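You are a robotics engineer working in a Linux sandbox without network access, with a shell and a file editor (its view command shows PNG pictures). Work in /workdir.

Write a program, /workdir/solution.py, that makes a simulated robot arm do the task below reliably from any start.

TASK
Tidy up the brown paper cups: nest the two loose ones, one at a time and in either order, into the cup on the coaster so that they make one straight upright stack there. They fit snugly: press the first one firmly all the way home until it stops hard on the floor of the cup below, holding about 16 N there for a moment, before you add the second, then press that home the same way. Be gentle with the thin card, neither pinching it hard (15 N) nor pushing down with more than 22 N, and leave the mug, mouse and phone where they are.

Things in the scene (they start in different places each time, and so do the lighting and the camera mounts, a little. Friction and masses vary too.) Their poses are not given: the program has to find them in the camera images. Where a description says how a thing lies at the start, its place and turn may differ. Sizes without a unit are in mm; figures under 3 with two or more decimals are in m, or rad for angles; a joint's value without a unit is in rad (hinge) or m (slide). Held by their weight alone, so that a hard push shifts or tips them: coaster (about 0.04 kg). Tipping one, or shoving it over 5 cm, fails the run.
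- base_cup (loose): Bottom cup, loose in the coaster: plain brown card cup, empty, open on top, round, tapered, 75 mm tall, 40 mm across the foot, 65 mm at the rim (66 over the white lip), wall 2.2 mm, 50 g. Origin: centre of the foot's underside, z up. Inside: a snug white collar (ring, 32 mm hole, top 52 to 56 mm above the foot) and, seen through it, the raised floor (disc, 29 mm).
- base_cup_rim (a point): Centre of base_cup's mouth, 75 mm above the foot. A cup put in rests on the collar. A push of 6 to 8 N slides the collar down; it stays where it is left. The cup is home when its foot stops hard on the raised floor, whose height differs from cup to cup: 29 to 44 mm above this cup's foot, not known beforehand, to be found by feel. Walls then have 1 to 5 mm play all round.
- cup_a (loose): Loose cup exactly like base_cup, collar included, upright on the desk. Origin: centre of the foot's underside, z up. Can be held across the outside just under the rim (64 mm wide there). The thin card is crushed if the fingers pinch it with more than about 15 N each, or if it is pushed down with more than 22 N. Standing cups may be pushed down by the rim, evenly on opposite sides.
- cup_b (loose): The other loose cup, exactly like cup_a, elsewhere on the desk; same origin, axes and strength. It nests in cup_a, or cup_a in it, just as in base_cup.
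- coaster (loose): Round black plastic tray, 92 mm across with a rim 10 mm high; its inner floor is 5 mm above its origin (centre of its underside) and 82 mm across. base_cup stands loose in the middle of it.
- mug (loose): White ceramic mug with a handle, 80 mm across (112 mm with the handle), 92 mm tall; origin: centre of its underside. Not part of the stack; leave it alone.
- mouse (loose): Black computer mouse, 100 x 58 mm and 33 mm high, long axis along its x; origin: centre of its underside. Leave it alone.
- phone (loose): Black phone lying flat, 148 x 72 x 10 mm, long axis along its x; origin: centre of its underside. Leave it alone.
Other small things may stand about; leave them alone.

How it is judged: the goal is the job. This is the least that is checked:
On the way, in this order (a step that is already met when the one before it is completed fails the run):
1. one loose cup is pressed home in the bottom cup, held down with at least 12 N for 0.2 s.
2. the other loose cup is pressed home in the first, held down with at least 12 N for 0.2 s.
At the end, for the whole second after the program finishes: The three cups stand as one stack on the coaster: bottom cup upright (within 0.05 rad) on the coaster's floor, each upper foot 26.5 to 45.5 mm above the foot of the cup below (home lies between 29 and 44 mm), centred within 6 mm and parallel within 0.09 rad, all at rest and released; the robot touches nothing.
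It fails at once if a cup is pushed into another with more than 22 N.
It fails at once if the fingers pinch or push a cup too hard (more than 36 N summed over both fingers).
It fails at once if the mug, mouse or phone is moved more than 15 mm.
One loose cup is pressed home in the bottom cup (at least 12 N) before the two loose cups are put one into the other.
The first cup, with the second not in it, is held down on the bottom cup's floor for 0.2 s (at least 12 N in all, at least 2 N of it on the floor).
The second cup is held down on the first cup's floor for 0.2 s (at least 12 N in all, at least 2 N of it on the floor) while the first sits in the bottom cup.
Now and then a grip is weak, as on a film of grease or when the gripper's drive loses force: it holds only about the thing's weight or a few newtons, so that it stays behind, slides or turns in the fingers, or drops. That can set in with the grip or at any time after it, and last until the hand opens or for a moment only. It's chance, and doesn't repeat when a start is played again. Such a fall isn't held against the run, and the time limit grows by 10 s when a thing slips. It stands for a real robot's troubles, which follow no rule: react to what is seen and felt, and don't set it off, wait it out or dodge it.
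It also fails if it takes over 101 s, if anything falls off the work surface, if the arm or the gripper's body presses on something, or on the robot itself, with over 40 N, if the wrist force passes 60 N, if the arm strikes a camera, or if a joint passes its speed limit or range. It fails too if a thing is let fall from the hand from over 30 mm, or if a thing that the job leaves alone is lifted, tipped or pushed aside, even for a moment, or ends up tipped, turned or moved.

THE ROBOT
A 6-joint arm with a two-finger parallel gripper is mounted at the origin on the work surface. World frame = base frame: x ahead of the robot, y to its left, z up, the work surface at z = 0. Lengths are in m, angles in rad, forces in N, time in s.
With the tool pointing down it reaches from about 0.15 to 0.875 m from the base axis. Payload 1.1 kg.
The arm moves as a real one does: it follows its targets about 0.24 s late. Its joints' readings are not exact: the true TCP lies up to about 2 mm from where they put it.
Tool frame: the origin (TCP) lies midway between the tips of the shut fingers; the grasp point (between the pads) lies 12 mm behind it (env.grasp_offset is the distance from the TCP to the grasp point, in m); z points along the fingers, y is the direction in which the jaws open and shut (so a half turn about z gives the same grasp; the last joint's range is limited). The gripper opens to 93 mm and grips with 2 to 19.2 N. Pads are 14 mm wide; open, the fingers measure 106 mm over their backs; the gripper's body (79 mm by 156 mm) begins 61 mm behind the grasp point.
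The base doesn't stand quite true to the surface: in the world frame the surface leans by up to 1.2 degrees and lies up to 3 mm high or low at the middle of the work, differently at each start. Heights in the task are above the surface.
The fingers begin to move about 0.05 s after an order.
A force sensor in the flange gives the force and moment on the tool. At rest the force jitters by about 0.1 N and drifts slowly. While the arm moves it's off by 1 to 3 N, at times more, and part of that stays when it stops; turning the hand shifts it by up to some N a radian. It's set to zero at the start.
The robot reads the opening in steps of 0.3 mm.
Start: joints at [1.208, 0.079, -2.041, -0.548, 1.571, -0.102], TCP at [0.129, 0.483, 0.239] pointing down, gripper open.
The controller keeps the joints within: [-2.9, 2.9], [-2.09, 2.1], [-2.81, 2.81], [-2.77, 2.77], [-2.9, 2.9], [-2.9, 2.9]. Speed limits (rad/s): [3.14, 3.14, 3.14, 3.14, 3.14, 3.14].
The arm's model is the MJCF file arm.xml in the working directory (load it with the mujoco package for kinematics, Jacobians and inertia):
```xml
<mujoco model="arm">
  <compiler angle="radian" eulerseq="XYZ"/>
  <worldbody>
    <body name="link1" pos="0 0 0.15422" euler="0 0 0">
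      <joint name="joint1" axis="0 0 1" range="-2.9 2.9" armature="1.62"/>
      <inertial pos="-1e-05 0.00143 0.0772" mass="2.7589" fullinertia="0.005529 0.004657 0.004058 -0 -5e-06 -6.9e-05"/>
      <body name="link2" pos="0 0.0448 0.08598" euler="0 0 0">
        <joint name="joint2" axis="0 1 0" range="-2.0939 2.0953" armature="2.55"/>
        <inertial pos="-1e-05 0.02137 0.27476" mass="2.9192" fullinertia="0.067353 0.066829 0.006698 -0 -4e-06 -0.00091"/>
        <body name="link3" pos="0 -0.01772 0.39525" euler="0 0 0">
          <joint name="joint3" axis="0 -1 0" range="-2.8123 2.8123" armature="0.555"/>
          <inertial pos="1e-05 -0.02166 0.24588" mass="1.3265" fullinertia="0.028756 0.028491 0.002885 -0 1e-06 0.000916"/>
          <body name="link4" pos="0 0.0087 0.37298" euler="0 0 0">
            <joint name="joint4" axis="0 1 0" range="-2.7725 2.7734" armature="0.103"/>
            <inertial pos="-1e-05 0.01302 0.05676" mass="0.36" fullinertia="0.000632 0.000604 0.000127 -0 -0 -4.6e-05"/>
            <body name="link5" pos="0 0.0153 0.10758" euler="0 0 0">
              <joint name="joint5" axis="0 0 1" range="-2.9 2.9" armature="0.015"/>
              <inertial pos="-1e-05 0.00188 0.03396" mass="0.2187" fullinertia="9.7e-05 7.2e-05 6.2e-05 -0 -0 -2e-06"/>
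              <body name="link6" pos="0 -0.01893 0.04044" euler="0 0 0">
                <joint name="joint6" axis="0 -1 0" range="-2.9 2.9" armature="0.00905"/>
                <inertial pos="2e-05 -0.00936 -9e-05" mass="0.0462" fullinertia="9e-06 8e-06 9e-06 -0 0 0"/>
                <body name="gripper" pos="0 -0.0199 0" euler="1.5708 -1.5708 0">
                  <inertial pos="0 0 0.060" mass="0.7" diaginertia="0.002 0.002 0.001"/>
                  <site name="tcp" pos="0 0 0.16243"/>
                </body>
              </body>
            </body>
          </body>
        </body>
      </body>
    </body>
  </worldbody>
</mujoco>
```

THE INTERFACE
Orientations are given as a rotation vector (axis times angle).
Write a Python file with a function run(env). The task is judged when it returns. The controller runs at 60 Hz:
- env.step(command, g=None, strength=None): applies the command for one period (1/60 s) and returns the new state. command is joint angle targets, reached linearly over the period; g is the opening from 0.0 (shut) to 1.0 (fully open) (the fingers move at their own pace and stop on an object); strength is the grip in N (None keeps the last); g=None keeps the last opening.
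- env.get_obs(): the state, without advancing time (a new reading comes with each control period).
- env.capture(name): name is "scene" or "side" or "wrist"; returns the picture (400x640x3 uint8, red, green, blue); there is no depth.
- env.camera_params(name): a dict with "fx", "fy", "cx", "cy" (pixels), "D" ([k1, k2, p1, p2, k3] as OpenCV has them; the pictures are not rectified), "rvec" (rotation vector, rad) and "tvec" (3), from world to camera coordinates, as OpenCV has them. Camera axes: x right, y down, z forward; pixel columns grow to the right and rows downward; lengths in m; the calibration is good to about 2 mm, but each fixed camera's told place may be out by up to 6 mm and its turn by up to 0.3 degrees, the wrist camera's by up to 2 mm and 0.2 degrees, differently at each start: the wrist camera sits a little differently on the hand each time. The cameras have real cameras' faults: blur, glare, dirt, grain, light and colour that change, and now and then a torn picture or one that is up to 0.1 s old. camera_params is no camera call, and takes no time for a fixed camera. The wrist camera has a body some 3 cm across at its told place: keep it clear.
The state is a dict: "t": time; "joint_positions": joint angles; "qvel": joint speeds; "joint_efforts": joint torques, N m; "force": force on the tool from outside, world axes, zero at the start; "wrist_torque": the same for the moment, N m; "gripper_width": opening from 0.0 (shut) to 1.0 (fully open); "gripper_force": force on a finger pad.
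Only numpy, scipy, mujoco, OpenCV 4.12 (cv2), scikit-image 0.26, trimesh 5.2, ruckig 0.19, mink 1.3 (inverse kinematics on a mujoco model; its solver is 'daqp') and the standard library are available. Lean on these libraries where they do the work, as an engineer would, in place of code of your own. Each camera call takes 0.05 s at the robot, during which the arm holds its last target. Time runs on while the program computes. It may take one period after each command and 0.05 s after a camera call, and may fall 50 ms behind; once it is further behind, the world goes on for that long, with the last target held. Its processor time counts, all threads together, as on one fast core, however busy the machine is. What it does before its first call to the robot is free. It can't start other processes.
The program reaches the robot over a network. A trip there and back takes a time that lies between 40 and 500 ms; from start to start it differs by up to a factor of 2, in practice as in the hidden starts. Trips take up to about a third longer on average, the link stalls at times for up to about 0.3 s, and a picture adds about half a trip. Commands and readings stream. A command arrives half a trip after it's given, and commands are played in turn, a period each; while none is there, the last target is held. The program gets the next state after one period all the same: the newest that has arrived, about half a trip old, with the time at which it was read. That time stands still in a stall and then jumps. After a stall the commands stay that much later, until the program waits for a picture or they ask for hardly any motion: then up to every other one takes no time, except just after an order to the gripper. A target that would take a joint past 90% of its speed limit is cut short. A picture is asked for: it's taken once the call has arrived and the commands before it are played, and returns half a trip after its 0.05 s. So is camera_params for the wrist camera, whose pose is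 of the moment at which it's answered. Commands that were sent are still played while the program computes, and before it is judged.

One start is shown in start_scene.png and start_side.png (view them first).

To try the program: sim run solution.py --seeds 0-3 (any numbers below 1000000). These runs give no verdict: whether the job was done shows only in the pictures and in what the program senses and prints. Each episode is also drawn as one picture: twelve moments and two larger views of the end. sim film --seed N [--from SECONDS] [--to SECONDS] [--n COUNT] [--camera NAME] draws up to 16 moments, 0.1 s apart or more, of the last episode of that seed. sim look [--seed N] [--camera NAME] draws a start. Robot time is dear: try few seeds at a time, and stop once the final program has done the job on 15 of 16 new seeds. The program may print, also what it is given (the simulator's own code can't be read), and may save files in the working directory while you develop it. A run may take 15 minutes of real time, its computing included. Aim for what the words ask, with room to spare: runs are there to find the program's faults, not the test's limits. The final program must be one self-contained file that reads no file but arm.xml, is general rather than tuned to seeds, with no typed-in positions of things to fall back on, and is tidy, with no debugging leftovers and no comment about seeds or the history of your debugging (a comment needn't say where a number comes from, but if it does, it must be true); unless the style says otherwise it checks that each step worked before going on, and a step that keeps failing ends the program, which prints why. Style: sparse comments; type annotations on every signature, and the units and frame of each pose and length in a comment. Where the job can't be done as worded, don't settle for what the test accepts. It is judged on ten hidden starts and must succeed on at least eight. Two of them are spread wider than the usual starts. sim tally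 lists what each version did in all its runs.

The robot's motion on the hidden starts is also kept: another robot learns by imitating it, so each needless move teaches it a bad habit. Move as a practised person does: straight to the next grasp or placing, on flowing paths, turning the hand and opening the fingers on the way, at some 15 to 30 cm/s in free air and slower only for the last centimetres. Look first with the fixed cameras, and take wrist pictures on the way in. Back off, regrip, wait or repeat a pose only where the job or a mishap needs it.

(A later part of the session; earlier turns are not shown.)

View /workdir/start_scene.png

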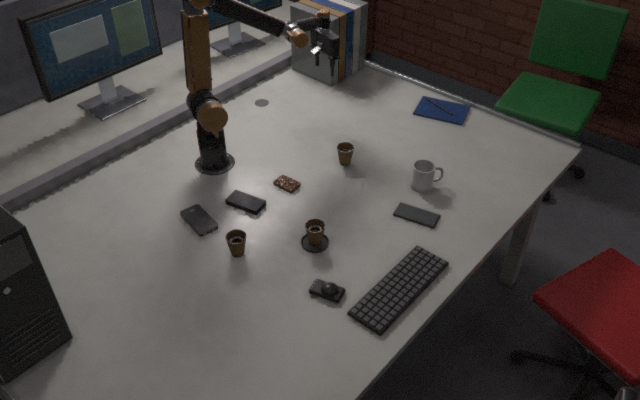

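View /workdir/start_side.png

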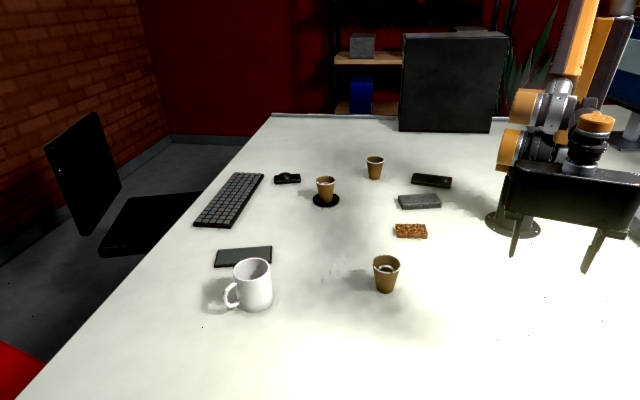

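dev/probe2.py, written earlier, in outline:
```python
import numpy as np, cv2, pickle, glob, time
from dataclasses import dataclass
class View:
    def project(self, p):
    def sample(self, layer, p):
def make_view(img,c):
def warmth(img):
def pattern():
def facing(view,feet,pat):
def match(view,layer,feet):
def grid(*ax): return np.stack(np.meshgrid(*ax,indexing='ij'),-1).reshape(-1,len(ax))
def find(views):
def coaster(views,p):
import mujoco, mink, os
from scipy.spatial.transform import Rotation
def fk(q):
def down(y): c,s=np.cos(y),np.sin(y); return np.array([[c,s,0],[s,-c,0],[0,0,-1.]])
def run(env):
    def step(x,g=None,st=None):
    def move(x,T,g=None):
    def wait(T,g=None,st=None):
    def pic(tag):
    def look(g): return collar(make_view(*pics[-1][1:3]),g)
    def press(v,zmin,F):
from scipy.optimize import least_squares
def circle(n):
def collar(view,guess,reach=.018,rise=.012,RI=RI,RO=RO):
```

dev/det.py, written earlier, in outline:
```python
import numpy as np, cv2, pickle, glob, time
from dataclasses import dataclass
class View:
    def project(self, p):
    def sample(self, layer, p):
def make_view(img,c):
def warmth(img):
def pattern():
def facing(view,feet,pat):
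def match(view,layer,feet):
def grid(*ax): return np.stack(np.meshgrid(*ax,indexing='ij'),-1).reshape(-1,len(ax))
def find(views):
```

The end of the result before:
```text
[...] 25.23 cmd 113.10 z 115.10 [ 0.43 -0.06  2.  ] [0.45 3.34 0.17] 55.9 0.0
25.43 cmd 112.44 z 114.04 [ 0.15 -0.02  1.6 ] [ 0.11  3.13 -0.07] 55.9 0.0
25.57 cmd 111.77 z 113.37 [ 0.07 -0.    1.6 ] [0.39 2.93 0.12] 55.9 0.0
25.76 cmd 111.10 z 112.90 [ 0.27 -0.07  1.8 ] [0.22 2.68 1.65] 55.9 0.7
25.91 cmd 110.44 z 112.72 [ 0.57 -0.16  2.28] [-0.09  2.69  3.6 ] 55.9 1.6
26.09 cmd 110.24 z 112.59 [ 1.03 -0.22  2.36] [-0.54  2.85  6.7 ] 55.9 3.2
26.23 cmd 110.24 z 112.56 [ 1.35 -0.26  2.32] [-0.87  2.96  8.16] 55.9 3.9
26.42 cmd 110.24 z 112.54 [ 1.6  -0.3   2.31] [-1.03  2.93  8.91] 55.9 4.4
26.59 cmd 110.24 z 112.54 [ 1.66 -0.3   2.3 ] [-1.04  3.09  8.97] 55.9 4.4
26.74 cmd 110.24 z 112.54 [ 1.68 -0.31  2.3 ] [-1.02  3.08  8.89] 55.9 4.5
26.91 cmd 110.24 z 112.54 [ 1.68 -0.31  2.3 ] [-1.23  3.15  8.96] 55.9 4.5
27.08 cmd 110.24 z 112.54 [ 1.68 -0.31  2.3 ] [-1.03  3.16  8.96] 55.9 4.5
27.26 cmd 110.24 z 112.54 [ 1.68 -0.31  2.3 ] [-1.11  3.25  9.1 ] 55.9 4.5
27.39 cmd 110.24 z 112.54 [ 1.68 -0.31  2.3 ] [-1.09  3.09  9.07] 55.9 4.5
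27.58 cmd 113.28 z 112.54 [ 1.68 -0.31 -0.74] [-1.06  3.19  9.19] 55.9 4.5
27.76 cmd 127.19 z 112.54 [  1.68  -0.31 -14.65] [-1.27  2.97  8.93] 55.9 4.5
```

```bash
cd /workdir; cat > dev/an3.py <<'E'
import sys; sys.path.insert(0,'dev')
from probe2 import *
np.set_printoptions(precision=3,suppress=True,linewidth=160)
for f,ts,t0 in(('q003',(20.5,27.0),13.3),('q004',(21.6,27.2),13.1)):
    d=pickle.load(open(f'dev/log/{f}.pkl','rb'))
    T=np.array([l[2]['t'] for l in d['log']])
    def at(t,k): return np.mean([l[2][k] for l in d['log'] if abs(l[2]['t']-t)<.12],0)
    for t in ts:
        x,qc,o=d['log'][abs(T-t).argmin()]; q=at(t,'joint_positions'); F=at(t,'force')-at(t0,'force'); Mo=at(t,'wrist_torque')-at(t0,'wrist_torque')
        p,R=fk(q); mujoco.mj_comPos(M,DD); J=np.zeros((3,6));Jr=np.zeros((3,6)); mujoco.mj_jacSite(M,DD,J,Jr,0)
        DD.qvel[:]=0; mujoco.mj_forward(M,DD)
        print(f,F,Mo,'\n dq',(q-qc)*1e3,'\n JtF',J.T@F,'\n eff',at(t,'joint_efforts')-DD.qfrc_bias,'\n k',J.T@F/(q-qc),'\n kz',J[2]*F[2]/(q-qc),'tilt',Jr@(q-qc))
    # lag model
    L=d['log'][:140]; tt=np.array([l[2]['t'] for l in L]); 
    print(np.round(np.diff(tt)[:40]*60,1))
E
python dev/an3.py
```

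View /workdir/pics/film_21_4.png

```text
q003 [-2.382  0.148 18.726] [0.054 0.386 0.011] 
 dq [ 0.22  -4.457  3.485 -5.933  0.003 -0.007] 
 JtF [ 0.117 -8.052  4.92  -2.348 -0.002 -0.   ] 
 eff [ 1.082 10.126 -3.821  2.021 -0.125  0.099] 
 k [ 531.191 1806.71  1411.942  395.826 -781.814    0.181] 
 kz [   0.    1886.797 1772.475  475.95     2.846   -0.022] tilt [-0.001 -0.014  0.   ]
q003 [-1.349 -0.171 10.494] [-0.12   0.243 -0.002] 
 dq [-0.119 -2.233  2.003 -2.889 -0.178  0.004] 
 JtF [-0.049 -4.518  2.985 -1.301 -0.053 -0.   ] 
 eff [-0.662  6.761 -3.038  1.016  0.131  0.1  ] 
 k [ 411.081 2023.485 1490.436  450.325  297.694   -0.183] 
 kz [  -0.    2102.158 1833.32   542.77     2.12     0.011] tilt [-0.001 -0.007 -0.   ]
[1.  0.5 1.  1.  2.  1.  1.  1.  1.  1.  1.  1.  0.  1.  1.  1.  2.  1.  0.5 1.  1.  1.5 1.  1.  0.5 1.  1.  1.  1.  1.  1.  1.  1.  0.5 0.5 1.  1.  1.  1.
 1. ]
q004 [-2.591  0.035 16.148] [-0.055  0.388 -0.006] 
 dq [-0.001 -4.565  3.282 -4.907 -0.267  0.003] 
 JtF [-0.06  -8.426  4.662 -1.92  -0.071 -0.   ] 
 eff [ 1.396 10.933 -3.596  1.669  0.079  0.094] 
 k [68969.899  1845.747  1420.776   391.207   266.181    -0.485] 
 kz [  -0.    1929.301 1813.599  495.535    3.258    0.042] tilt [-0.002 -0.013 -0.   ]
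q004 [-1.508 -0.11   9.13 ] [-0.068  0.276 -0.012] 
 dq [-0.006 -2.228  1.969 -2.277 -0.256  0.007] 
 JtF [-0.105 -4.777  2.791 -1.068 -0.067 -0.   ] 
 eff [ 1.364  7.413 -3.021  0.774  0.154  0.103] 
 k [18447.686  2144.026  1417.494   468.945   262.957    -0.116] 
 kz [  -0.    2228.538 1784.132  598.681    1.843    0.005] tilt [-0.001 -0.006 -0.   ]
[1.  3.  0.5 1.  1.  1.5 1.  0.5 1.  1.  1.5 1.  1.  0.  1.  1.  2.  1.  1.  1.  1.  0.5 1.  1.  0.5 0.  0.  0.  4.5 1.5 1.  1.  0.  0.5 1.  1.  2.  1.  1.
 1. ]
```

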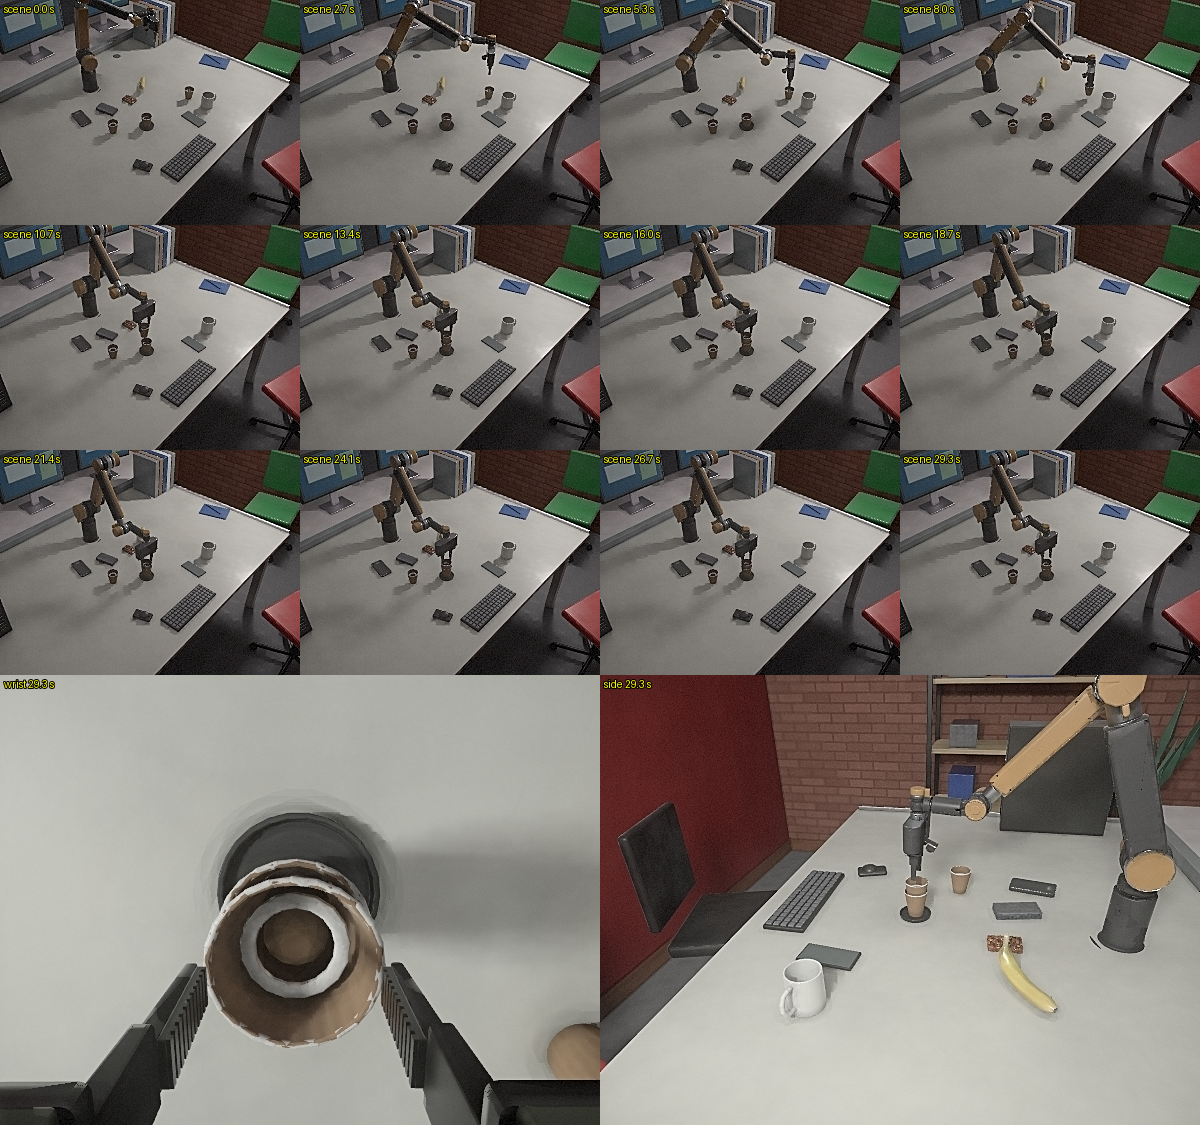

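```bash
cd /workdir; cat > dev/an4.py <<'E'
import sys; sys.path.insert(0,'dev')
from det import *
np.set_printoptions(precision=2,suppress=True,linewidth=160)
for f in sorted(glob.glob('dev/data/s*.pkl')):
    d=pickle.load(open(f,'rb')); V=[make_view(*d[n]) for n in('scene','side')]; out=[]
    for s,p,ss in find(V)[:5]:
        h=[]
        for v in V:
            L=np.log(v.image.astype(np.float32)+10); P=facing(v,p[None],PAT)
            c=np.array([v.sample(np.ascontiguousarray(L[...,k]),P)[0] for k in range(3)]).T
            bg=np.median(L[130:330,200:480].reshape(-1,3),0)
            c=np.median(c[LAB==1]-bg,0); h.append((c[0]-c[1])/max(c[0]-c[2],.05))
        out.append('%.2f %s'%(s,np.array(h)))
    print(' | '.join(out))
E
python dev/an4.py
```

```text
0.92 [0.47 0.39] | 0.89 [0.53 0.41] | 0.78 [0.52 0.43] | 0.53 [0.26 0.01] | 0.43 [0.66 0.32]
0.93 [0.53 0.4 ] | 0.92 [0.44 0.49] | 0.92 [0.53 0.45] | 0.60 [0.26 0.12] | 0.44 [0.55 0.38]
0.86 [0.39 0.4 ] | 0.74 [0.44 0.45] | 0.73 [0.47 0.36] | 0.52 [ 0.22 -0.02] | 0.49 [0.31 0.02]
0.94 [0.51 0.34] | 0.91 [0.47 0.35] | 0.84 [0.45 0.35] | 0.42 [0.76 0.48] | 0.39 [0.37 0.38]
0.87 [0.51 0.28] | 0.86 [0.54 0.33] | 0.80 [0.44 0.3 ] | 0.52 [0.24 0.03] | 0.49 [0.19 0.11]
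0.89 [0.4  0.32] | 0.86 [0.44 0.54] | 0.82 [0.41 0.43] | 0.60 [0.06 0.  ] | 0.52 [0.13 0.  ]
0.91 [0.48 0.35] | 0.85 [0.38 0.36] | 0.73 [0.44 0.35] | 0.49 [0.36 0.12] | 0.48 [0.19 0.11]
0.91 [0.5  0.19] | 0.87 [0.46 0.2 ] | 0.79 [0.38 0.27] | 0.58 [0.3 0. ] | 0.49 [0.01 0.  ]
0.80 [0.52 0.4 ] | 0.79 [0.5  0.49] | 0.77 [0.58 0.4 ] | 0.48 [0.71 0.48] | 0.34 [0.55 0.58]
0.87 [0.45 0.43] | 0.83 [0.44 0.34] | 0.81 [0.56 0.38] | 0.54 [0.12 0.01] | 0.44 [0.65 0.16]
0.94 [0.51 0.39] | 0.94 [0.52 0.38] | 0.91 [0.57 0.44] | 0.54 [0.15 0.13] | 0.44 [0.6  0.56]
0.81 [0.46 0.28] | 0.69 [0.46 0.35] | 0.67 [0.5  0.54] | 0.45 [0.57 0.67] | 0.33 [0.55 0.21]
0.92 [0.44 0.45] | 0.90 [0.56 0.45] | 0.90 [0.54 0.38] | 0.61 [0.18 0.12] | 0.48 [0.02 0.17]
0.94 [0.54 0.36] | 0.93 [0.47 0.34] | 0.89 [0.55 0.33] | 0.62 [0.24 0.08] | 0.46 [0.63 0.55]
0.88 [0.36 0.4 ] | 0.88 [0.44 0.35] | 0.82 [0.42 0.4 ] | 0.48 [0.75 0.51] | 0.43 [0.55 0.32]
0.91 [0.6  0.38] | 0.91 [0.49 0.38] | 0.88 [0.5  0.65] | 0.60 [0.17 0.17] | 0.46 [0.06 0.01]
```

```bash
cd /workdir; cat > solution.py <<'E'
"""Nest two loose paper cups into the cup on the coaster, pressing each one home.

Units: m, rad, N, s. Points and directions are in the world (base) frame unless
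marked "tool frame". A hand pose is [x, y, z, yaw, lean_x, lean_y]: the TCP, the
heading of the tool's x axis, and a world rotation vector that leans the hand
away from pointing straight down.
"""
from __future__ import annotations

from collections import deque
from dataclasses import dataclass
from typing import Any, Callable, Sequence

import cv2
import mink
import mujoco
import numpy as np
from ruckig import ControlInterface, InputParameter, OutputParameter, Result, Ruckig
from scipy.optimize import least_squares
from scipy.spatial.transform import Rotation

Array = np.ndarray
UP = np.array([0.0, 0.0, 1.0])
DT = 1 / 60

# Cup, in m; heights are along its axis from the foot.
CUP_HEIGHT, FOOT_RADIUS, RIM_RADIUS = 0.075, 0.020, 0.0325
COLLAR_HEIGHT = 0.055
COLLAR_TO_RIM = CUP_HEIGHT - COLLAR_HEIGHT
COLLAR_RADII = (0.0153, 0.0219)  # inner and outer edge, as the wrist camera sees them
HOME_RANGE = (0.022, 0.049)  # collar to collar in a nested pair, measuring error included
MAX_TRAVEL = 0.0295  # from first touch on the collar to home
COASTER_FLOOR = 0.005

# Finger openings, in m.
FULL_OPENING, CLEAR_OPENING, RIM_OPENING, SHUT_OPENING = 0.093, 0.084, 0.056, 0.046
MIN_HELD_OPENING = 0.055

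# Forces, in N.
GRIP_FORCE, PRESS_FORCE, TOUCH_FORCE = 12.0, 16.0, 3.5
JOINT_STIFFNESS = np.array([1800.0, 1830.0, 1415.0, 400.0, 400.0, 400.0])  # N m/rad

# Speeds in m/s, clearances in m.
FREE_SPEED, NEAR_SPEED, FEEL_SPEED = 0.28, 0.15, 0.012
LOOK_CLEARANCE = 0.045  # fingertips above a rim
CARRY_CLEARANCE = 0.033  # carried foot above the stack's rim
ATTEMPTS = 4


class Mishap(Exception):
    """A step did not work; the cup may be tried again."""


class Failure(Exception):
    """The job cannot go on."""


# ---------------------------------------------------------------- geometry

def unit(v: Array) -> Array:
    return v / np.linalg.norm(v, axis=-1, keepdims=True)


def grid(*axes: Sequence[float]) -> Array:
    return np.stack(np.meshgrid(*axes, indexing="ij"), -1).reshape(-1, len(axes))


def span(reach: float, step: float) -> Array:
    return np.arange(-reach, reach + step / 2, step)


def bearing(v: Array) -> float:
    return float(np.arctan2(v[1], v[0]))


def heading(yaw: float) -> Array:
    return np.array([np.cos(yaw), np.sin(yaw), 0.0])


def gap(a: Array, b: Array) -> float:
    """Horizontal distance (m)."""
    return float(np.linalg.norm(a[:2] - b[:2]))


def leaning(lean: Array) -> Array:
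    return Rotation.from_rotvec([lean[0], lean[1], 0.0]).as_matrix()


def hand_pose(tcp: Array, yaw: float, lean: Sequence[float] = (0.0, 0.0)) -> Array:
    return np.r_[tcp, yaw, lean]


def hand_axes(pose: Array) -> Array:
    """The tool's axes as columns."""
    x = heading(pose[3])
    return leaning(pose[4:]) @ np.column_stack([x, np.cross(-UP, x), -UP])


def at_height(pose: Array, z: float) -> Array:
    return np.r_[pose[:2], z, pose[3:]]


def rounded_path(poses: Sequence[Array], radius: float) -> tuple[Array, Array]:
    """Hand poses along a polyline with corners cut by `radius` (m), and their arc lengths (m)."""
    metric = np.array([1.0, 1.0, 1.0, 0.15, 0.2, 0.2])  # m per m, m per rad
    s = np.linspace(0, 1, 24)[:, None]
    path = [poses[0]]
    for before, corner, after in zip(poses, poses[1:], poses[2:]):
        enter, leave = (
            corner + (end - corner) * min(0.5, radius / (np.linalg.norm((end - corner) * metric) + 1e-9))
            for end in (before, after))
        path.extend((1 - s) ** 2 * enter + 2 * s * (1 - s) * corner + s ** 2 * leave)
    path = np.array([*path, poses[-1]])
    return path, np.r_[0, np.cumsum(np.linalg.norm(np.diff(path, axis=0) * metric, axis=1))]


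# ---------------------------------------------------------------- vision

@dataclass
class View:
    """A rectified RGB picture; `axes` (columns) and `eye` (m) are the camera's pose."""
    image: Array
    matrix: Array
    axes: Array
    eye: Array

    @staticmethod
    def rectify(image: Array, params: dict[str, Any]) -> View:
        matrix = np.array([[params["fx"], 0, params["cx"]], [0, params["fy"], params["cy"]], [0, 0, 1]])
        return View(cv2.undistort(image, matrix, np.asarray(params["D"])), matrix, *camera_pose(params))

    def sample(self, layer: Array, points: Array) -> Array:
        """Values of a picture layer where the points (n x m x 3, m) appear."""
        rays = (points - self.eye) @ self.axes @ self.matrix.T
        pixels = (rays[..., :2] / rays[..., 2:]).astype(np.float32)
        return cv2.remap(layer, pixels, None, cv2.INTER_LINEAR, borderMode=cv2.BORDER_REPLICATE)


@dataclass
class Collar:
    """Centre of a collar's top face (m) and the direction of the cup's axis."""
    centre: Array
    axis: Array


def camera_pose(params: dict[str, Any]) -> tuple[Array, Array]:
    axes = Rotation.from_rotvec(params["rvec"]).as_matrix().T
    return axes, -axes @ params["tvec"]


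def tint(view: View) -> Array:
    """Log of red/blue and of red/green, relative to the desk round about."""
    logs = np.log(cv2.GaussianBlur(view.image.astype(np.float32), (0, 0), 0.7) + 10)
    ratios = logs[..., :1] - logs[..., ::-1]
    small = cv2.resize(ratios, None, fx=0.25, fy=0.25, interpolation=cv2.INTER_AREA)
    desk = cv2.medianBlur(np.clip(small * 60 + 100, 0, 255).astype(np.uint8), 25)
    desk = cv2.resize((desk.astype(np.float32) - 100) / 60, ratios.shape[1::-1])
    return np.ascontiguousarray((ratios - desk)[..., :2])


def outline_pattern() -> tuple[Array, Array]:
    """Points (right, away, up from the foot; m) just in and just out of a cup's outline."""
    inside, outside = [], []
    arc, margins = (-0.9, -0.3, 0.3, 0.9), (0.007, 0.014)
    for h in np.linspace(0.006, 0.066, 6):
        r = FOOT_RADIUS + (RIM_RADIUS - FOOT_RADIUS) * h / CUP_HEIGHT
        inside += [(r * np.sin(a), -r * np.cos(a), h) for a in arc]
        outside += [(side * (r + m), 0, h) for side in (-1, 1) for m in margins]
    for a in arc:
        inside.append((0.03 * np.sin(a), 0.03 * np.cos(a), 0.069))
        for m in margins:
            outside.append(((RIM_RADIUS + m) * np.sin(a), (RIM_RADIUS + m) * np.cos(a), CUP_HEIGHT + m / 2))
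            outside.append(((FOOT_RADIUS + m) * np.sin(a), -(FOOT_RADIUS + m) * np.cos(a), -m / 2))
    return np.array(inside + outside), np.arange(len(inside) + len(outside)) < len(inside)


OUTLINE, INSIDE = outline_pattern()


def facing(view: View, feet: Array, pattern: Array) -> Array:
    """A pattern placed at each foot (m) and turned to face the camera."""
    away = unit((feet - view.eye) * [1, 1, 0])
    frames = np.stack([np.cross(away, UP), away, np.broadcast_to(UP, away.shape)], 1)
    return feet[:, None] + pattern @ frames


def outline_score(views: Sequence[View], tints: Sequence[Array], feet: Array) -> Array:
    """How well (up to 1) a brown cup standing at each foot (m) explains the pictures."""
    template = (INSIDE - INSIDE.mean()) / INSIDE.std() / len(INSIDE)
    match, hue = [], []
    for view, layer in zip(views, tints):
        seen = view.sample(layer, facing(view, feet, OUTLINE))
        warmth = np.sqrt(np.clip(seen[..., 0], 0, 0.8) + 0.02)
        match.append(warmth @ template / np.hypot(warmth.std(1), 0.06))
        colour = seen[:, INSIDE].mean(1)
        hue.append(colour[:, 1] / np.maximum(colour[:, 0], 0.05))
    not_yellow = np.clip(np.mean(hue, 0) / 0.3, 0, 1)
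    return np.mean(match, 0) * not_yellow


def standing_cups(views: Sequence[View]) -> list[Array]:
    """Feet (m) of the upright cups within reach, the best match first."""
    tints = [tint(view) for view in views]
    feet = grid(np.arange(0.05, 0.85, 0.008), span(0.8, 0.008), [0.0])
    feet = feet[np.abs(np.linalg.norm(feet, axis=1) - 0.52) < 0.33]
    for view, layer in zip(views, tints):
        if len(feet):
            feet = feet[view.sample(layer, feet[:, None] + 0.03 * UP)[:, 0, 0] > 0.04]
    if not len(feet):
        return []
    scores = outline_score(views, tints, feet)
    nearby = grid(span(0.009, 0.003), span(0.009, 0.003), span(0.012, 0.004))
    found = []
    while len(feet) and len(found) < 6:
        best = feet[scores.argmax()]
        fine = outline_score(views, tints, best + nearby)
        weights = np.exp((fine - fine.max()) / 0.01)
        found.append((fine.max(), best + np.average(nearby, 0, weights)))
        others = np.linalg.norm(feet - best, axis=1) > 0.06
        feet, scores = feet[others], scores[others]
    return [foot for score, foot in sorted(found, key=lambda f: -f[0]) if score > 0.55]


def coaster_score(views: Sequence[View], foot: Array) -> float:
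    """How much darker (log ratio) the ground is close round a foot (m) than further out."""
    angles = np.linspace(-1.7, 1.7, 12)
    arc = np.c_[np.sin(angles), -np.cos(angles), np.zeros(12)]
    contrast = []
    for view in views:
        near, far = (np.median(view.sample(view.image, facing(view, foot[None], arc * r))) for r in (0.037, 0.062))
        contrast.append(np.log((far + 10) / (near + 10)))
    return float(np.mean(contrast))


def circle(count: int) -> Array:
    angles = np.linspace(0, 2 * np.pi, count, endpoint=False)
    return np.c_[np.cos(angles), np.sin(angles), np.zeros(count)]


def collar_edges(view: View, blue: Array, centre: Array, lean: Array, reach: float) -> tuple[Array, Array]:
    """Sight rays to the collar's edges, sought within `reach` (m), and each edge's radius (m)."""
    spokes = circle(64) @ leaning(lean).T
    offsets = np.linspace(-reach, reach, 31)
    rays, radii = [], []
    for radius, sign in zip(COLLAR_RADII, (1, -1)):
        profile = view.sample(blue, centre + spokes[:, None] * (radius + offsets)[:, None])
        slope = sign * (profile[:, 4:] - profile[:, :-4])
        peak, place = slope.max(1), slope.argmax(1)
        weights = np.clip(slope - 0.6 * peak[:, None], 0, None) + 1e-9
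        edge = radius + weights @ offsets[2:-2] / weights.sum(1)
        clear = (place > 0) & (place < slope.shape[1] - 1) & (peak > 0.03 * profile.mean(1) + 0.3)
        rays.append((centre + spokes * edge[:, None])[clear] - view.eye)
        radii.append(np.full(clear.sum(), radius))
    return np.vstack(rays), np.concatenate(radii)


def find_collar(view: View, guess: Array, reach: float = 0.018, may_lean: bool = False) -> Collar | None:
    """Fit the white collar whose centre is within `reach` (m) of `guess` (m)."""
    blue = cv2.GaussianBlur(view.image[..., 2].astype(np.float32), (0, 0), 1.0)
    logs = np.log(blue + 8)
    centres = guess + grid(span(reach, 0.002), span(reach, 0.002), span(0.018, 0.006))
    inner, outer = COLLAR_RADII
    hole, ring, wall = (view.sample(logs, centres[:, None] + r * circle(20))
                        for r in (inner - 0.0025, (inner + outer) / 2, outer + 0.0025))
    contrast = np.clip(ring - np.maximum(hole, wall), -0.2, 0.4).mean(1)
    if contrast.max() < 0.12:
        return None
    lean_penalty = 0.001 if may_lean else 1.0  # m per rad

    def misfit(x: Array, rays: Array, radii: Array) -> Array:
        axis = leaning(x[3:])[:, 2]
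        hits = view.eye + rays * ((x[:3] - view.eye) @ axis / (rays @ axis))[:, None]
        return np.r_[np.linalg.norm(hits - x[:3], axis=1) - radii, lean_penalty * x[3:]]

    x = np.r_[centres[contrast.argmax()], 0, 0]
    for edge_reach in (0.003, 0.002, 0.0015):
        edges = collar_edges(view, blue, x[:3], x[3:], edge_reach)
        if len(edges[1]) < 50:
            return None
        fit = least_squares(misfit, x, args=edges, loss="soft_l1", f_scale=0.0002,
                            x_scale=[0.001] * 3 + [0.03] * 2, max_nfev=15)
        x = fit.x
    if np.sum(np.abs(fit.fun[:-2]) < 0.0006) < 64:
        return None
    return Collar(x[:3], leaning(x[3:])[:, 2])


# ---------------------------------------------------------------- arm

class Arm:
    """Streams hand poses to the robot; `pose` is the last one commanded."""

    def __init__(self, env: Any) -> None:
        self.env = env
        self.model = mujoco.MjModel.from_xml_path("arm.xml")
        self.data = mujoco.MjData(self.model)
        self.ik = mink.Configuration(self.model)
        self.task = mink.FrameTask("tcp", "site", position_cost=1.0, orientation_cost=0.3)
        self.state = env.get_obs()
        self.ik.update(self.state["joint_positions"])
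        tcp, axes = self.hand()
        self.pose = hand_pose(tcp, bearing(axes[:, 0]))
        self.opening = FULL_OPENING
        self.lens = env.camera_params("wrist")
        camera_axes, eye = camera_pose(self.lens)
        self.mount = axes.T @ camera_axes, axes.T @ (eye - tcp)  # tool frame

    def hand(self) -> tuple[Array, Array]:
        """The TCP (m) and tool axes as last measured."""
        self.data.qpos[:] = self.state["joint_positions"]
        mujoco.mj_kinematics(self.model, self.data)
        return self.data.site_xpos[0].copy(), self.data.site_xmat[0].reshape(3, 3).copy()

    def width(self) -> float:
        """The measured opening (m)."""
        return self.state["gripper_width"] * FULL_OPENING

    def holding(self) -> bool:
        return self.width() > MIN_HELD_OPENING

    def give(self) -> tuple[Array, float]:
        """How far the joints (rad) and the TCP's height (m) yield per newton of upward force."""
        jacobian = np.zeros((3, 6))
        mujoco.mj_jacSite(self.model, self.ik.data, jacobian, None, 0)
        joints = jacobian[2] / JOINT_STIFFNESS
        return joints, float(jacobian[2] @ joints)

    def send(self, pose: Array, load: float = 0.0) -> None:
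        """Command one period, cancelling the sideways bowing that an upward `load` (N) causes."""
        joints, height = self.give()
        self.task.set_target(mink.SE3.from_rotation_and_translation(
            mink.SO3.from_matrix(hand_axes(pose)), pose[:3] + load * height * UP))
        for _ in range(2):
            self.ik.integrate_inplace(mink.solve_ik(self.ik, [self.task], 1.0, "daqp", 1e-6), 1.0)
        self.pose = pose
        self.state = self.env.step(self.ik.q - load * joints, self.opening / FULL_OPENING, GRIP_FORCE)

    def move(self, *poses: Array, speed: float = FREE_SPEED, radius: float = 0.04,
             while_true: Callable[[], bool] = lambda: True) -> bool:
        """Flow through the poses; brake and return False if the condition stops holding."""
        path, lengths = rounded_path([self.pose, *poses], radius)
        planner, goal, out = Ruckig(1, DT), InputParameter(1), OutputParameter(1)
        goal.current_position, goal.target_position = [0.0], [lengths[-1]]
        goal.max_velocity, goal.max_acceleration, goal.max_jerk = [speed], [0.8], [6.0]
        going, result = True, Result.Working
        while result == Result.Working:
            if going and not while_true():
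                going, goal.control_interface = False, ControlInterface.Velocity
            result = planner.update(goal, out)
            out.pass_to_input(goal)
            self.send(np.array([np.interp(out.new_position[0], lengths, column) for column in path.T]))
        return going

    def wait(self, done: Callable[[], bool], limit: float = 1.2) -> bool:
        """Hold the pose until the condition is met, for at most `limit` (s)."""
        for _ in range(round(limit / DT)):
            if done():
                return True
            self.send(self.pose)
        return done()

    def arrive(self, within: float) -> None:
        """Let the lagging arm come within a distance (m) of its target."""
        if not self.wait(lambda: np.linalg.norm(self.hand()[0] - self.pose[:3]) < within, 2.0):
            raise Mishap("the hand is blocked")

    def wrist_view(self) -> View:
        view = View.rectify(self.env.capture("wrist"), self.lens)
        self.state = self.env.get_obs()
        tcp, axes = self.hand()
        view.axes, view.eye = axes @ self.mount[0], tcp + axes @ self.mount[1]
        return view

    def fixed_views(self) -> list[View]:
        return [View.rectify(self.env.capture(name), self.env.camera_params(name)) for name in ("scene", "side")]


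# ---------------------------------------------------------------- steps

def look(arm: Arm, guess: Array, reach: float = 0.018, may_lean: bool = False) -> Collar | None:
    """Find a collar near `guess` (m) with the wrist camera, retaking spoilt pictures."""
    for _ in range(3):
        collar = find_collar(arm.wrist_view(), guess, reach, may_lean)
        if collar is not None:
            return collar
    return None


def survey(arm: Arm) -> tuple[Array, list[Array]]:
    """Collars (m) of the cup on the coaster and of the two loose cups."""
    for _ in range(ATTEMPTS):
        views = arm.fixed_views()
        feet = standing_cups(views)[:3]
        darkness = [coaster_score(views, foot) for foot in feet]
        if len(feet) == 3 and max(darkness) > 0.3:
            base = feet.pop(int(np.argmax(darkness)))
            return base + (COASTER_FLOOR + COLLAR_HEIGHT) * UP, [foot + COLLAR_HEIGHT * UP for foot in feet]
    raise Failure("cannot see three cups with one of them on the coaster")


def grasp_yaw(arm: Arm, cup: Array, neighbours: Sequence[Array]) -> float:
    """The yaw that needs the least turn of the wrist and keeps the jaws off neighbouring cups."""
    def cost(yaw: float) -> float:
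        crowding = 0.0
        for other in neighbours:
            x, y, _ = np.abs((other - cup) @ hand_axes(hand_pose(cup, yaw)))
            half_width = 0.078 if other[2] > cup[2] + 0.015 else 0.055  # m: body, or fingers only
            clearance = np.hypot(max(x - 0.025, 0), max(y - half_width, 0)) - RIM_RADIUS
            crowding += max(0.025 - clearance, 0)
        return 100 * crowding + abs(yaw - untwisted)

    untwisted = bearing(cup) + arm.pose[3] - bearing(arm.pose)
    return min(bearing(cup) + span(1.6, 0.05), key=cost)


def hover(arm: Arm, collar: Array, yaw: float, leave_height: float) -> None:
    """Rise to `leave_height` (m) if lower, and go on to where the camera sees into a cup."""
    above = hand_pose(collar + (COLLAR_TO_RIM + LOOK_CLEARANCE) * UP, yaw)
    rise = [at_height(arm.pose, leave_height)] if arm.pose[2] < leave_height - 0.002 else []
    arm.move(*rise, above, radius=0.03)
    arm.arrive(0.004)


def grasp(arm: Arm, cup: Array) -> None:
    """From above, grip the cup whose collar is near `cup` (m), fingertips level with the collar."""
    collar = look(arm, cup)
    if collar is None:
        raise Mishap("no upright cup under the hand")
    target = hand_pose(collar.centre, arm.pose[3])
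    arm.move(at_height(target, target[2] + COLLAR_TO_RIM + 0.015), target, speed=NEAR_SPEED)
    arm.arrive(0.004)
    arm.opening = SHUT_OPENING
    arm.wait(lambda: arm.state["gripper_force"] > GRIP_FORCE / 2)
    if not (arm.holding() and arm.state["gripper_force"] > GRIP_FORCE / 2):
        raise Mishap("no firm grip on the cup")


def carry(arm: Arm, seat: Array) -> tuple[Array, Array]:
    """Bring the held cup over the collar near `seat` (m).

    Returns that collar as now seen and the hand pose that stands the cup on it.
    """
    yaw = arm.pose[3] + bearing(seat) - bearing(arm.pose)
    height = seat[2] + COLLAR_TO_RIM + CARRY_CLEARANCE + COLLAR_HEIGHT
    short = seat - 0.015 * heading(yaw)  # so that the held cup does not hide the collar
    if not arm.move(at_height(arm.pose, height), at_height(hand_pose(short, yaw), height),
                    radius=0.05, while_true=arm.holding):
        raise Mishap("the cup slipped out of the fingers")
    arm.arrive(0.003)
    for _ in range(ATTEMPTS):
        view = arm.wrist_view()
        if not arm.holding():
            raise Mishap("the cup slipped out of the fingers")
        tcp, _ = arm.hand()
        below, held = find_collar(view, seat), find_collar(view, tcp - 0.006 * UP, 0.012, may_lean=True)
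        if below is not None and held is not None:
            break
    else:
        raise Failure("cannot line the held cup up with the stack")
    lean = np.cross(held.axis, UP)[:2]
    if np.linalg.norm(lean) < 0.06:
        lean = np.zeros(2)
    in_hand = leaning(lean) @ (held.centre - tcp)
    return below.centre, hand_pose(below.centre + COLLAR_HEIGHT * UP - in_hand, yaw, lean)


def press(arm: Arm, touch: float, lowest_touch: float) -> bool:
    """Push straight down until something stops the hand, and hold PRESS_FORCE there.

    Contact is expected at TCP heights from `touch` down to `lowest_touch` (m). The
    target only ever leads the measured height by what the arm yields under the
    wanted force, so late readings slow the press but cannot make it harder.
    Returns False if the hand finds no stop, as when the cup slides in the fingers.
    """
    free_readings = deque([arm.state["force"][2]], maxlen=20)
    readings: deque[float] = deque(maxlen=5)
    push, load, held_for = PRESS_FORCE - 1.0, 0.0, 0.0
    floor, touched = lowest_touch, False
    z, now = arm.hand()[0][2], arm.state["t"]
    rest_z, rest_time, loaded_z, deadline = z, now, z, now + 16.0
    while now < deadline:
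        elapsed, now, z = min(arm.state["t"] - now, 3 * DT), arm.state["t"], arm.hand()[0][2]
        if elapsed > 0:
            readings.append(arm.state["force"][2])
            if z > touch + 0.004:
                free_readings.append(readings[-1])
        force = np.mean(readings or free_readings) - np.median(free_readings)
        if force > TOUCH_FORCE and z < touch + 0.004:
            loaded_z = z
            if not touched:
                floor, touched = z - MAX_TRAVEL, True
        if z < floor or (touched and z < loaded_z - 0.005):
            return False
        if z < rest_z - 0.0003:
            rest_z, rest_time = z, now
        if now - rest_time > 0.5 and touched:
            push = np.clip(push + 1.2 * elapsed * (PRESS_FORCE - force), PRESS_FORCE - 4, PRESS_FORCE + 4)
        held_for = held_for + elapsed if abs(force - PRESS_FORCE) < 1.5 and now - rest_time > 0.3 else 0.0
        if held_for > 0.45:
            return True
        load += 0.2 * (np.clip(force if touched else 0.0, 0, PRESS_FORCE) - load)
        step = np.clip(0.4 * (z - push * arm.give()[1] - arm.pose[2]), -FEEL_SPEED * DT, FEEL_SPEED * DT)
        arm.send(at_height(arm.pose, arm.pose[2] + step), load)
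    return False


def release(arm: Arm) -> None:
    """Take the load off the arm, then open the fingers."""
    start, end = arm.pose[2], max(arm.hand()[0][2], arm.pose[2])
    load = min((end - start) / arm.give()[1], PRESS_FORCE)
    for share in np.linspace(0, 1, 12):
        arm.send(at_height(arm.pose, start + share * (end - start)), (1 - share) * load)
    arm.wait(lambda: False, 0.2)
    arm.opening = CLEAR_OPENING
    if not arm.wait(lambda: arm.width() > CLEAR_OPENING - 0.01, 2.0):
        raise Failure("the fingers do not open")


def is_home(collar: Array, seat: Array) -> bool:
    return HOME_RANGE[0] < collar[2] - seat[2] < HOME_RANGE[1] and gap(collar, seat) < 0.007


def insert(arm: Arm, seat: Array, standing: Array) -> Array | None:
    """Lower the held cup to the pose `standing`, press it home and let go.

    Returns its collar (m), or None if it slid in the fingers and may not be home.
    """
    arm.move(at_height(standing, standing[2] + COLLAR_TO_RIM + 0.012), at_height(standing, standing[2] + 0.007),
             speed=NEAR_SPEED, radius=0.02)
    arm.arrive(0.004)
    stopped = arm.holding() and press(arm, standing[2], standing[2] - 0.008)
    tcp, _ = arm.hand()
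    collar = look(arm, tcp, 0.012) if stopped else None
    release(arm)
    if collar is None or not is_home(collar.centre, seat):
        return None
    clear_of_lower_rim = tcp[2] > seat[2] + COLLAR_TO_RIM + 0.006
    unslid = abs(collar.centre[2] - tcp[2] - (seat[2] + COLLAR_HEIGHT - standing[2])) < 0.004
    return collar.centre if clear_of_lower_rim or unslid else None


def press_by_rim(arm: Arm, seat: Array) -> Array:
    """Press the cup standing in the one with collar `seat` (m) home with the fingertips; return its collar."""
    resting = seat + COLLAR_HEIGHT * UP
    for _ in range(2):
        hover(arm, resting - 0.015 * UP, arm.pose[3], resting[2] + COLLAR_TO_RIM)
        collar = look(arm, resting - 0.012 * UP, 0.012)
        if collar is None:
            raise Mishap("the cup is not in the stack")
        rim = hand_pose(collar.centre + COLLAR_TO_RIM * UP, arm.pose[3])
        arm.opening = RIM_OPENING
        arm.move(at_height(rim, rim[2] + 0.008), speed=NEAR_SPEED)
        arm.arrive(0.003)
        stopped = press(arm, rim[2], rim[2] - 0.008)
        collar = look(arm, arm.hand()[0] - COLLAR_TO_RIM * UP, 0.012) if stopped else None
        release(arm)
        if collar is not None and is_home(collar.centre, seat):
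            return collar.centre
    raise Failure("the cup does not go home")


def find_again(arm: Arm, known: Sequence[Array]) -> Array:
    """The collar (m) of the upright cup that is not one of those `known`."""
    for _ in range(ATTEMPTS):
        for foot in standing_cups(arm.fixed_views()):
            if all(gap(foot, other) > 0.055 for other in known):
                return foot + COLLAR_HEIGHT * UP
    raise Failure("cannot find the cup again")


def add_cup(arm: Arm, cup: Array, seat: Array, others: Sequence[Array]) -> Array:
    """Nest the cup with collar `cup` in the one with collar `seat`; return its new collar (all in m)."""
    leave_height = seat[2] + COLLAR_TO_RIM + LOOK_CLEARANCE
    for _ in range(ATTEMPTS):
        try:
            arm.opening = CLEAR_OPENING
            hover(arm, cup, grasp_yaw(arm, cup, [seat, *others]), leave_height)
            grasp(arm, cup)
            seat, standing = carry(arm, seat)
            collar = insert(arm, seat, standing)
            if collar is None:
                print("the cup slid in the fingers; pressing it by the rim")
                return press_by_rim(arm, seat)
            return collar
        except Mishap as mishap:
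            print(f"{mishap}; looking for the cup again")
            release(arm)
            arm.move(at_height(arm.pose, max(arm.pose[2], leave_height)))
            cup = find_again(arm, [seat, *others])
    raise Failure(f"a cup was not nested in {ATTEMPTS} attempts")


def run(env: Any) -> None:
    arm = Arm(env)
    try:
        top, loose = survey(arm)
        loose.sort(key=lambda cup: gap(cup, arm.pose))
        while loose:
            top = add_cup(arm, loose.pop(0), top, loose)
        arm.move(at_height(arm.pose, top[2] + COLLAR_TO_RIM + LOOK_CLEARANCE), speed=NEAR_SPEED)
        arm.arrive(0.004)
        collar = look(arm, top, 0.012)
        if collar is None or np.linalg.norm(collar.centre - top) > 0.006:
            raise Failure("the top cup did not stay where it was pressed")
        print("both cups are pressed home")
    except (Failure, Mishap) as failure:
        print(f"stopped: {failure}")
E
cat > dev/wrap.py <<'E'

# ======== dev logging
import pickle as _pk, os as _os, time as _tm
_run=run
class _Env:
    def __init__(s,e): s.e=e; s.log=[]; s.pics=[]; s.ev=[]; s.hook=globals().get('_hook')
    def step(s,q,g=None,st=None):
        if s.hook: q,g,st=s.hook(s,q,g,st)
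        o=s.e.step(q,g,st); s.log.append((np.array(q),g,o)); return o
    def get_obs(s): return s.e.get_obs()
    def capture(s,n):
        im=s.e.capture(n); s.pics.append((n,im,s.e.get_obs(),s.e.camera_params(n) if n!='wrist' else None)); return im
    def camera_params(s,n):
        c=s.e.camera_params(n)
        if n=='wrist': s.lens=c
        return c
def _trace(E,name):
    f=globals()[name]
    def w(*a,**k):
        t=E.get_obs()['t']; E.cur=name; r='exc'
        try:
            r=f(*a,**k); return r
        finally: E.ev.append((name,t,E.get_obs()['t'],len(E.log),r if name!='find_collar' else (a[1],None if r is None else (r.centre,r.axis),len(E.pics)-1)))
    globals()[name]=w
def run(env):
    E=_Env(env)
    for n in('survey','hover','grasp','carry','press','release','insert','press_by_rim','find_again','find_collar'):
        if n in globals(): _trace(E,n)
    try: _run(E)
    finally:
        b=[e[4] for e in E.ev if e[0]=='survey'][0]
        tag='%d_%s'%(_tm.time(),'x' if isinstance(b,str) else '%03d'%(b[0][0]*1e3))
        _pk.dump(dict(log=E.log,pics=E.pics,ev=[e if e[0]!='find_again' else (*e[:4],str(e[4])) for e in E.ev],lens=E.lens),open(f'/workdir/dev/log/r{tag}.pkl','wb')); print('log r'+tag)
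E
cat > dev/go.sh <<'E'
#!/bin/bash
cd /workdir; cat solution.py $2 dev/wrap.py > dev/cur.py; sim run dev/cur.py --seeds $1 | tee dev/last.txt | grep -v drawn
E
chmod +x dev/go.sh
cat > dev/t1.py <<'E'
import sys,pickle,glob,time; sys.path.insert(0,'.')
from solution import *
np.set_printoptions(precision=2,suppress=True,linewidth=160)
for f in sorted(glob.glob('dev/data/s*.pkl')):
    d=pickle.load(open(f,'rb')); t=time.process_time(); V=[View.rectify(*d[n]) for n in('scene','side')]; c=standing_cups(V)
    print(len(c),[round(coaster_score(V,p),2) for p in c],round(time.process_time()-t,3))
M=mujoco.MjModel.from_xml_path('arm.xml');D=mujoco.MjData(M)
for f in sorted(glob.glob('dev/log/[pq]*.pkl')):
    d=pickle.load(open(f,'rb'))
    for tag,im,c,o0,o1,o2 in d['pics']:
        if tag in('over','back','pressed'):
            D.qpos[:]=o2['joint_positions'];mujoco.mj_kinematics(M,D);p=D.site_xpos[0]; t=time.process_time()
            r=find_collar(View.rectify(im,c),p-.006*UP,.012,True); print(f,tag,(r.centre-p)*1e3,np.degrees(r.axis[:2]),round(time.process_time()-t,3))
E
OMP_NUM_THREADS=1 python dev/t1.py
```

```text
3 [0.05, 0.09, 1.35] 0.087
3 [1.38, 0.06, 0.02] 0.075
3 [0.05, 1.15, 0.05] 0.076
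3 [0.08, 0.07, 1.62] 0.082
3 [0.05, 0.09, 1.76] 0.095
3 [0.02, 0.03, 1.04] 0.072
3 [0.14, 0.02, 1.5] 0.091
3 [0.04, 0.08, 0.97] 0.078
3 [0.08, 0.61, 0.05] 0.07
3 [0.02, 0.07, 1.0] 0.068
3 [0.09, 1.79, 0.07] 0.089
3 [0.03, 0.5, 0.01] 0.087
3 [0.08, 0.04, 1.28] 0.092
3 [0.1, 0.09, 1.47] 0.098
3 [0.05, 0.05, 0.94] 0.101
3 [0.04, 1.07, 0.08] 0.097
dev/log/p000.pkl over [-3.1   0.24 -2.21] [1.46 0.78] 0.032
dev/log/p000.pkl back [-3.14  0.29 -2.33] [1.73 1.26] 0.03
dev/log/p001.pkl over [-4.86 -1.33 -1.86] [1.62 3.8 ] 0.034
dev/log/p001.pkl back [-4.82 -1.34 -1.79] [1.65 3.79] 0.039
dev/log/p002.pkl over [-0.33  1.54  2.3 ] [ 1.94 -0.13] 0.037
dev/log/p002.pkl back [-0.3   1.56  2.37] [ 1.82 -0.06] 0.038
dev/log/q003.pkl over [ 0.45 -0.05 -0.3 ] [0.34 0.87] 0.026
dev/log/q003.pkl pressed [-0.58  0.03 -0.08] [2.78 0.46] 0.027
dev/log/q004.pkl over [ 0.33  0.22 -0.82] [2.7  0.57] 0.043
dev/log/q004.pkl pressed [-0.79  0.32 -0.71] [ 5.39 -0.37] 0.038
```

```bash
cd /workdir; sed -i 's/if np.linalg.norm(lean) < 0.06:/if np.linalg.norm(lean) < 0.09:/' solution.py; dev/go.sh 0-1
cat > dev/rep.py <<'E'
import sys,pickle,glob,re; sys.path.insert(0,'.')
from solution import *
np.set_printoptions(precision=1,suppress=True,linewidth=170)
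M=mujoco.MjModel.from_xml_path('arm.xml');D=mujoco.MjData(M)
def fk(q): D.qpos[:]=q;mujoco.mj_kinematics(M,D);return D.site_xpos[0].copy(),D.site_xmat[0].reshape(3,3).copy()
def tags(): return re.findall(r'seed (\d+):.*?log (r\S+)',open('dev/last.txt').read(),re.S)
def load(t): return pickle.load(open(f'dev/log/{t}.pkl','rb'))
def dump(d,a,b,n=8):
    for q,g,o in [l for l in d['log'] if a<=l[2]['t']<=b][::n]:
        p=fk(o['joint_positions'])[0]; print('  %.2f'%o['t'],p*1e3,(fk(q)[0]-p)*1e3,o['force'],'w %.1f f %.1f'%(o['gripper_width']*93,o['gripper_force']))
if __name__=='__main__':
  for s,t in tags():
    if len(sys.argv)>1 and s not in sys.argv[1].split(','): continue
    d=load(t); print('seed',s,t)
    if len(sys.argv)>2: dump(d,*map(float,sys.argv[2:4]),int(sys.argv[4])); continue
    for n,a,b,k,r in d['ev']:
        if n=='find_collar': print('     collar',r if isinstance(r,str) else None if r[1] is None else (r[1][0]*1e3,(r[1][0]-r[0])*1e3,np.degrees(r[1][1][:2])))
        else: print('  %s %.1f-%.1f'%(n,a,b),r if n=='press' else '')
E
python dev/rep.py
```

```text
seed 0: ran (33.18 s, 0.06 s of it while the program computed)
  peaks (forces smoothed over 0.04 s; joint_speed as a share of its limit): {'wrist_N': 17.4, 'joint_speed': 0.19}
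  printed:
    both cups are pressed home
    log r1799215381_479
seed 1: ran (32.16 s, 0.11 s of it while the program computed)
  peaks (forces smoothed over 0.04 s; joint_speed as a share of its limit): {'wrist_N': 18.05, 'joint_speed': 0.2}
  printed:
    both cups are pressed home
    log r1799215361_596
2 run
seed 0 r1799215381_479
  survey 0.1-0.6 
  hover 0.6-2.6 
     collar (array([410.7, 380.6,  62.1]), array([ 1.5, -7.9, -4.2]), array([0., 0.]))
  grasp 2.6-4.3 
     collar (array([483.5, -64.9,  62.2]), array([ 3.8, -9.1,  1.9]), array([-0.,  0.]))
     collar (array([463.4, -52.7, 165.7]), array([-1.3,  0.8,  3.3]), array([-0.7, -0.1]))
  carry 4.3-7.3 
  press 8.3-14.2 True
     collar (array([484.5, -64.7, 106. ]), array([-1.3,  1. , -1.8]), array([0., 0.]))
  release 14.5-15.2 
  insert 7.3-15.2 
  hover 15.2-17.5 
     collar (array([ 537.7, -398.6,   53.1]), array([ 3.6, -5.5,  1.4]), array([ 0., -0.]))
  grasp 17.5-19.1 
     collar (array([480.7, -64.3, 104.5]), array([-3.8,  0.4, -1.6]), array([-0., -0.]))
     collar (array([469.3, -64.1, 212.6]), array([-0.3, -0. ,  4.6]), array([ 2.4, -0.6]))
  carry 19.1-22.0 
  press 23.1-29.4 True
     collar (array([482.7, -63.6, 141.1]), array([ 0.8,  0.1, -1.5]), array([-0., -0.]))
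  release 29.7-30.3 
  insert 22.0-30.3 
     collar (array([483.6, -63.1, 142.5]), array([0.9, 0.5, 1.5]), array([0., 0.]))
seed 1 r1799215361_596
  survey 0.1-0.6 
  hover 0.6-3.2 
     collar (array([562.4, 258.1,  54.6]), array([-0.2,  0.6,  1.3]), array([ 0., -0.]))
  grasp 3.2-4.8 
     collar (array([595.7,  67.1,  59.1]), array([-0.5, -1.9,  0.1]), array([ 0., -0.]))
     collar (array([580.6,  69.5, 165.3]), array([-0.6,  1.5,  4.4]), array([1.8, 0.3]))
  carry 4.8-7.0 
  press 8.0-14.1 True
     collar (array([596.3,  67.2,  93.7]), array([-0.6,  1.4, -0.5]), array([0., 0.]))
  release 14.3-15.0 
  insert 7.0-15.0 
  hover 15.0-17.6 
     collar (array([ 509.3, -340.5,   56.5]), array([0.7, 0.2, 3. ]), array([ 0., -0.]))
  grasp 17.6-19.1 
     collar (array([595.1,  67.4,  94.4]), array([-1.2,  0.2,  0.7]), array([ 0., -0.]))
     collar (array([581. ,  66. , 200.3]), array([-0.2,  1.1,  4.6]), array([1.7, 0.8]))
  carry 19.1-22.2 
  press 23.2-28.6 True
     collar (array([595.8,  67.5, 130.4]), array([-0.4,  1.1, -0.4]), array([0., 0.]))
  release 28.8-29.5 
  insert 22.2-29.5 
     collar (array([595. ,  66.6, 131.8]), array([-0.8, -0.9,  1.4]), array([ 0., -0.]))
```

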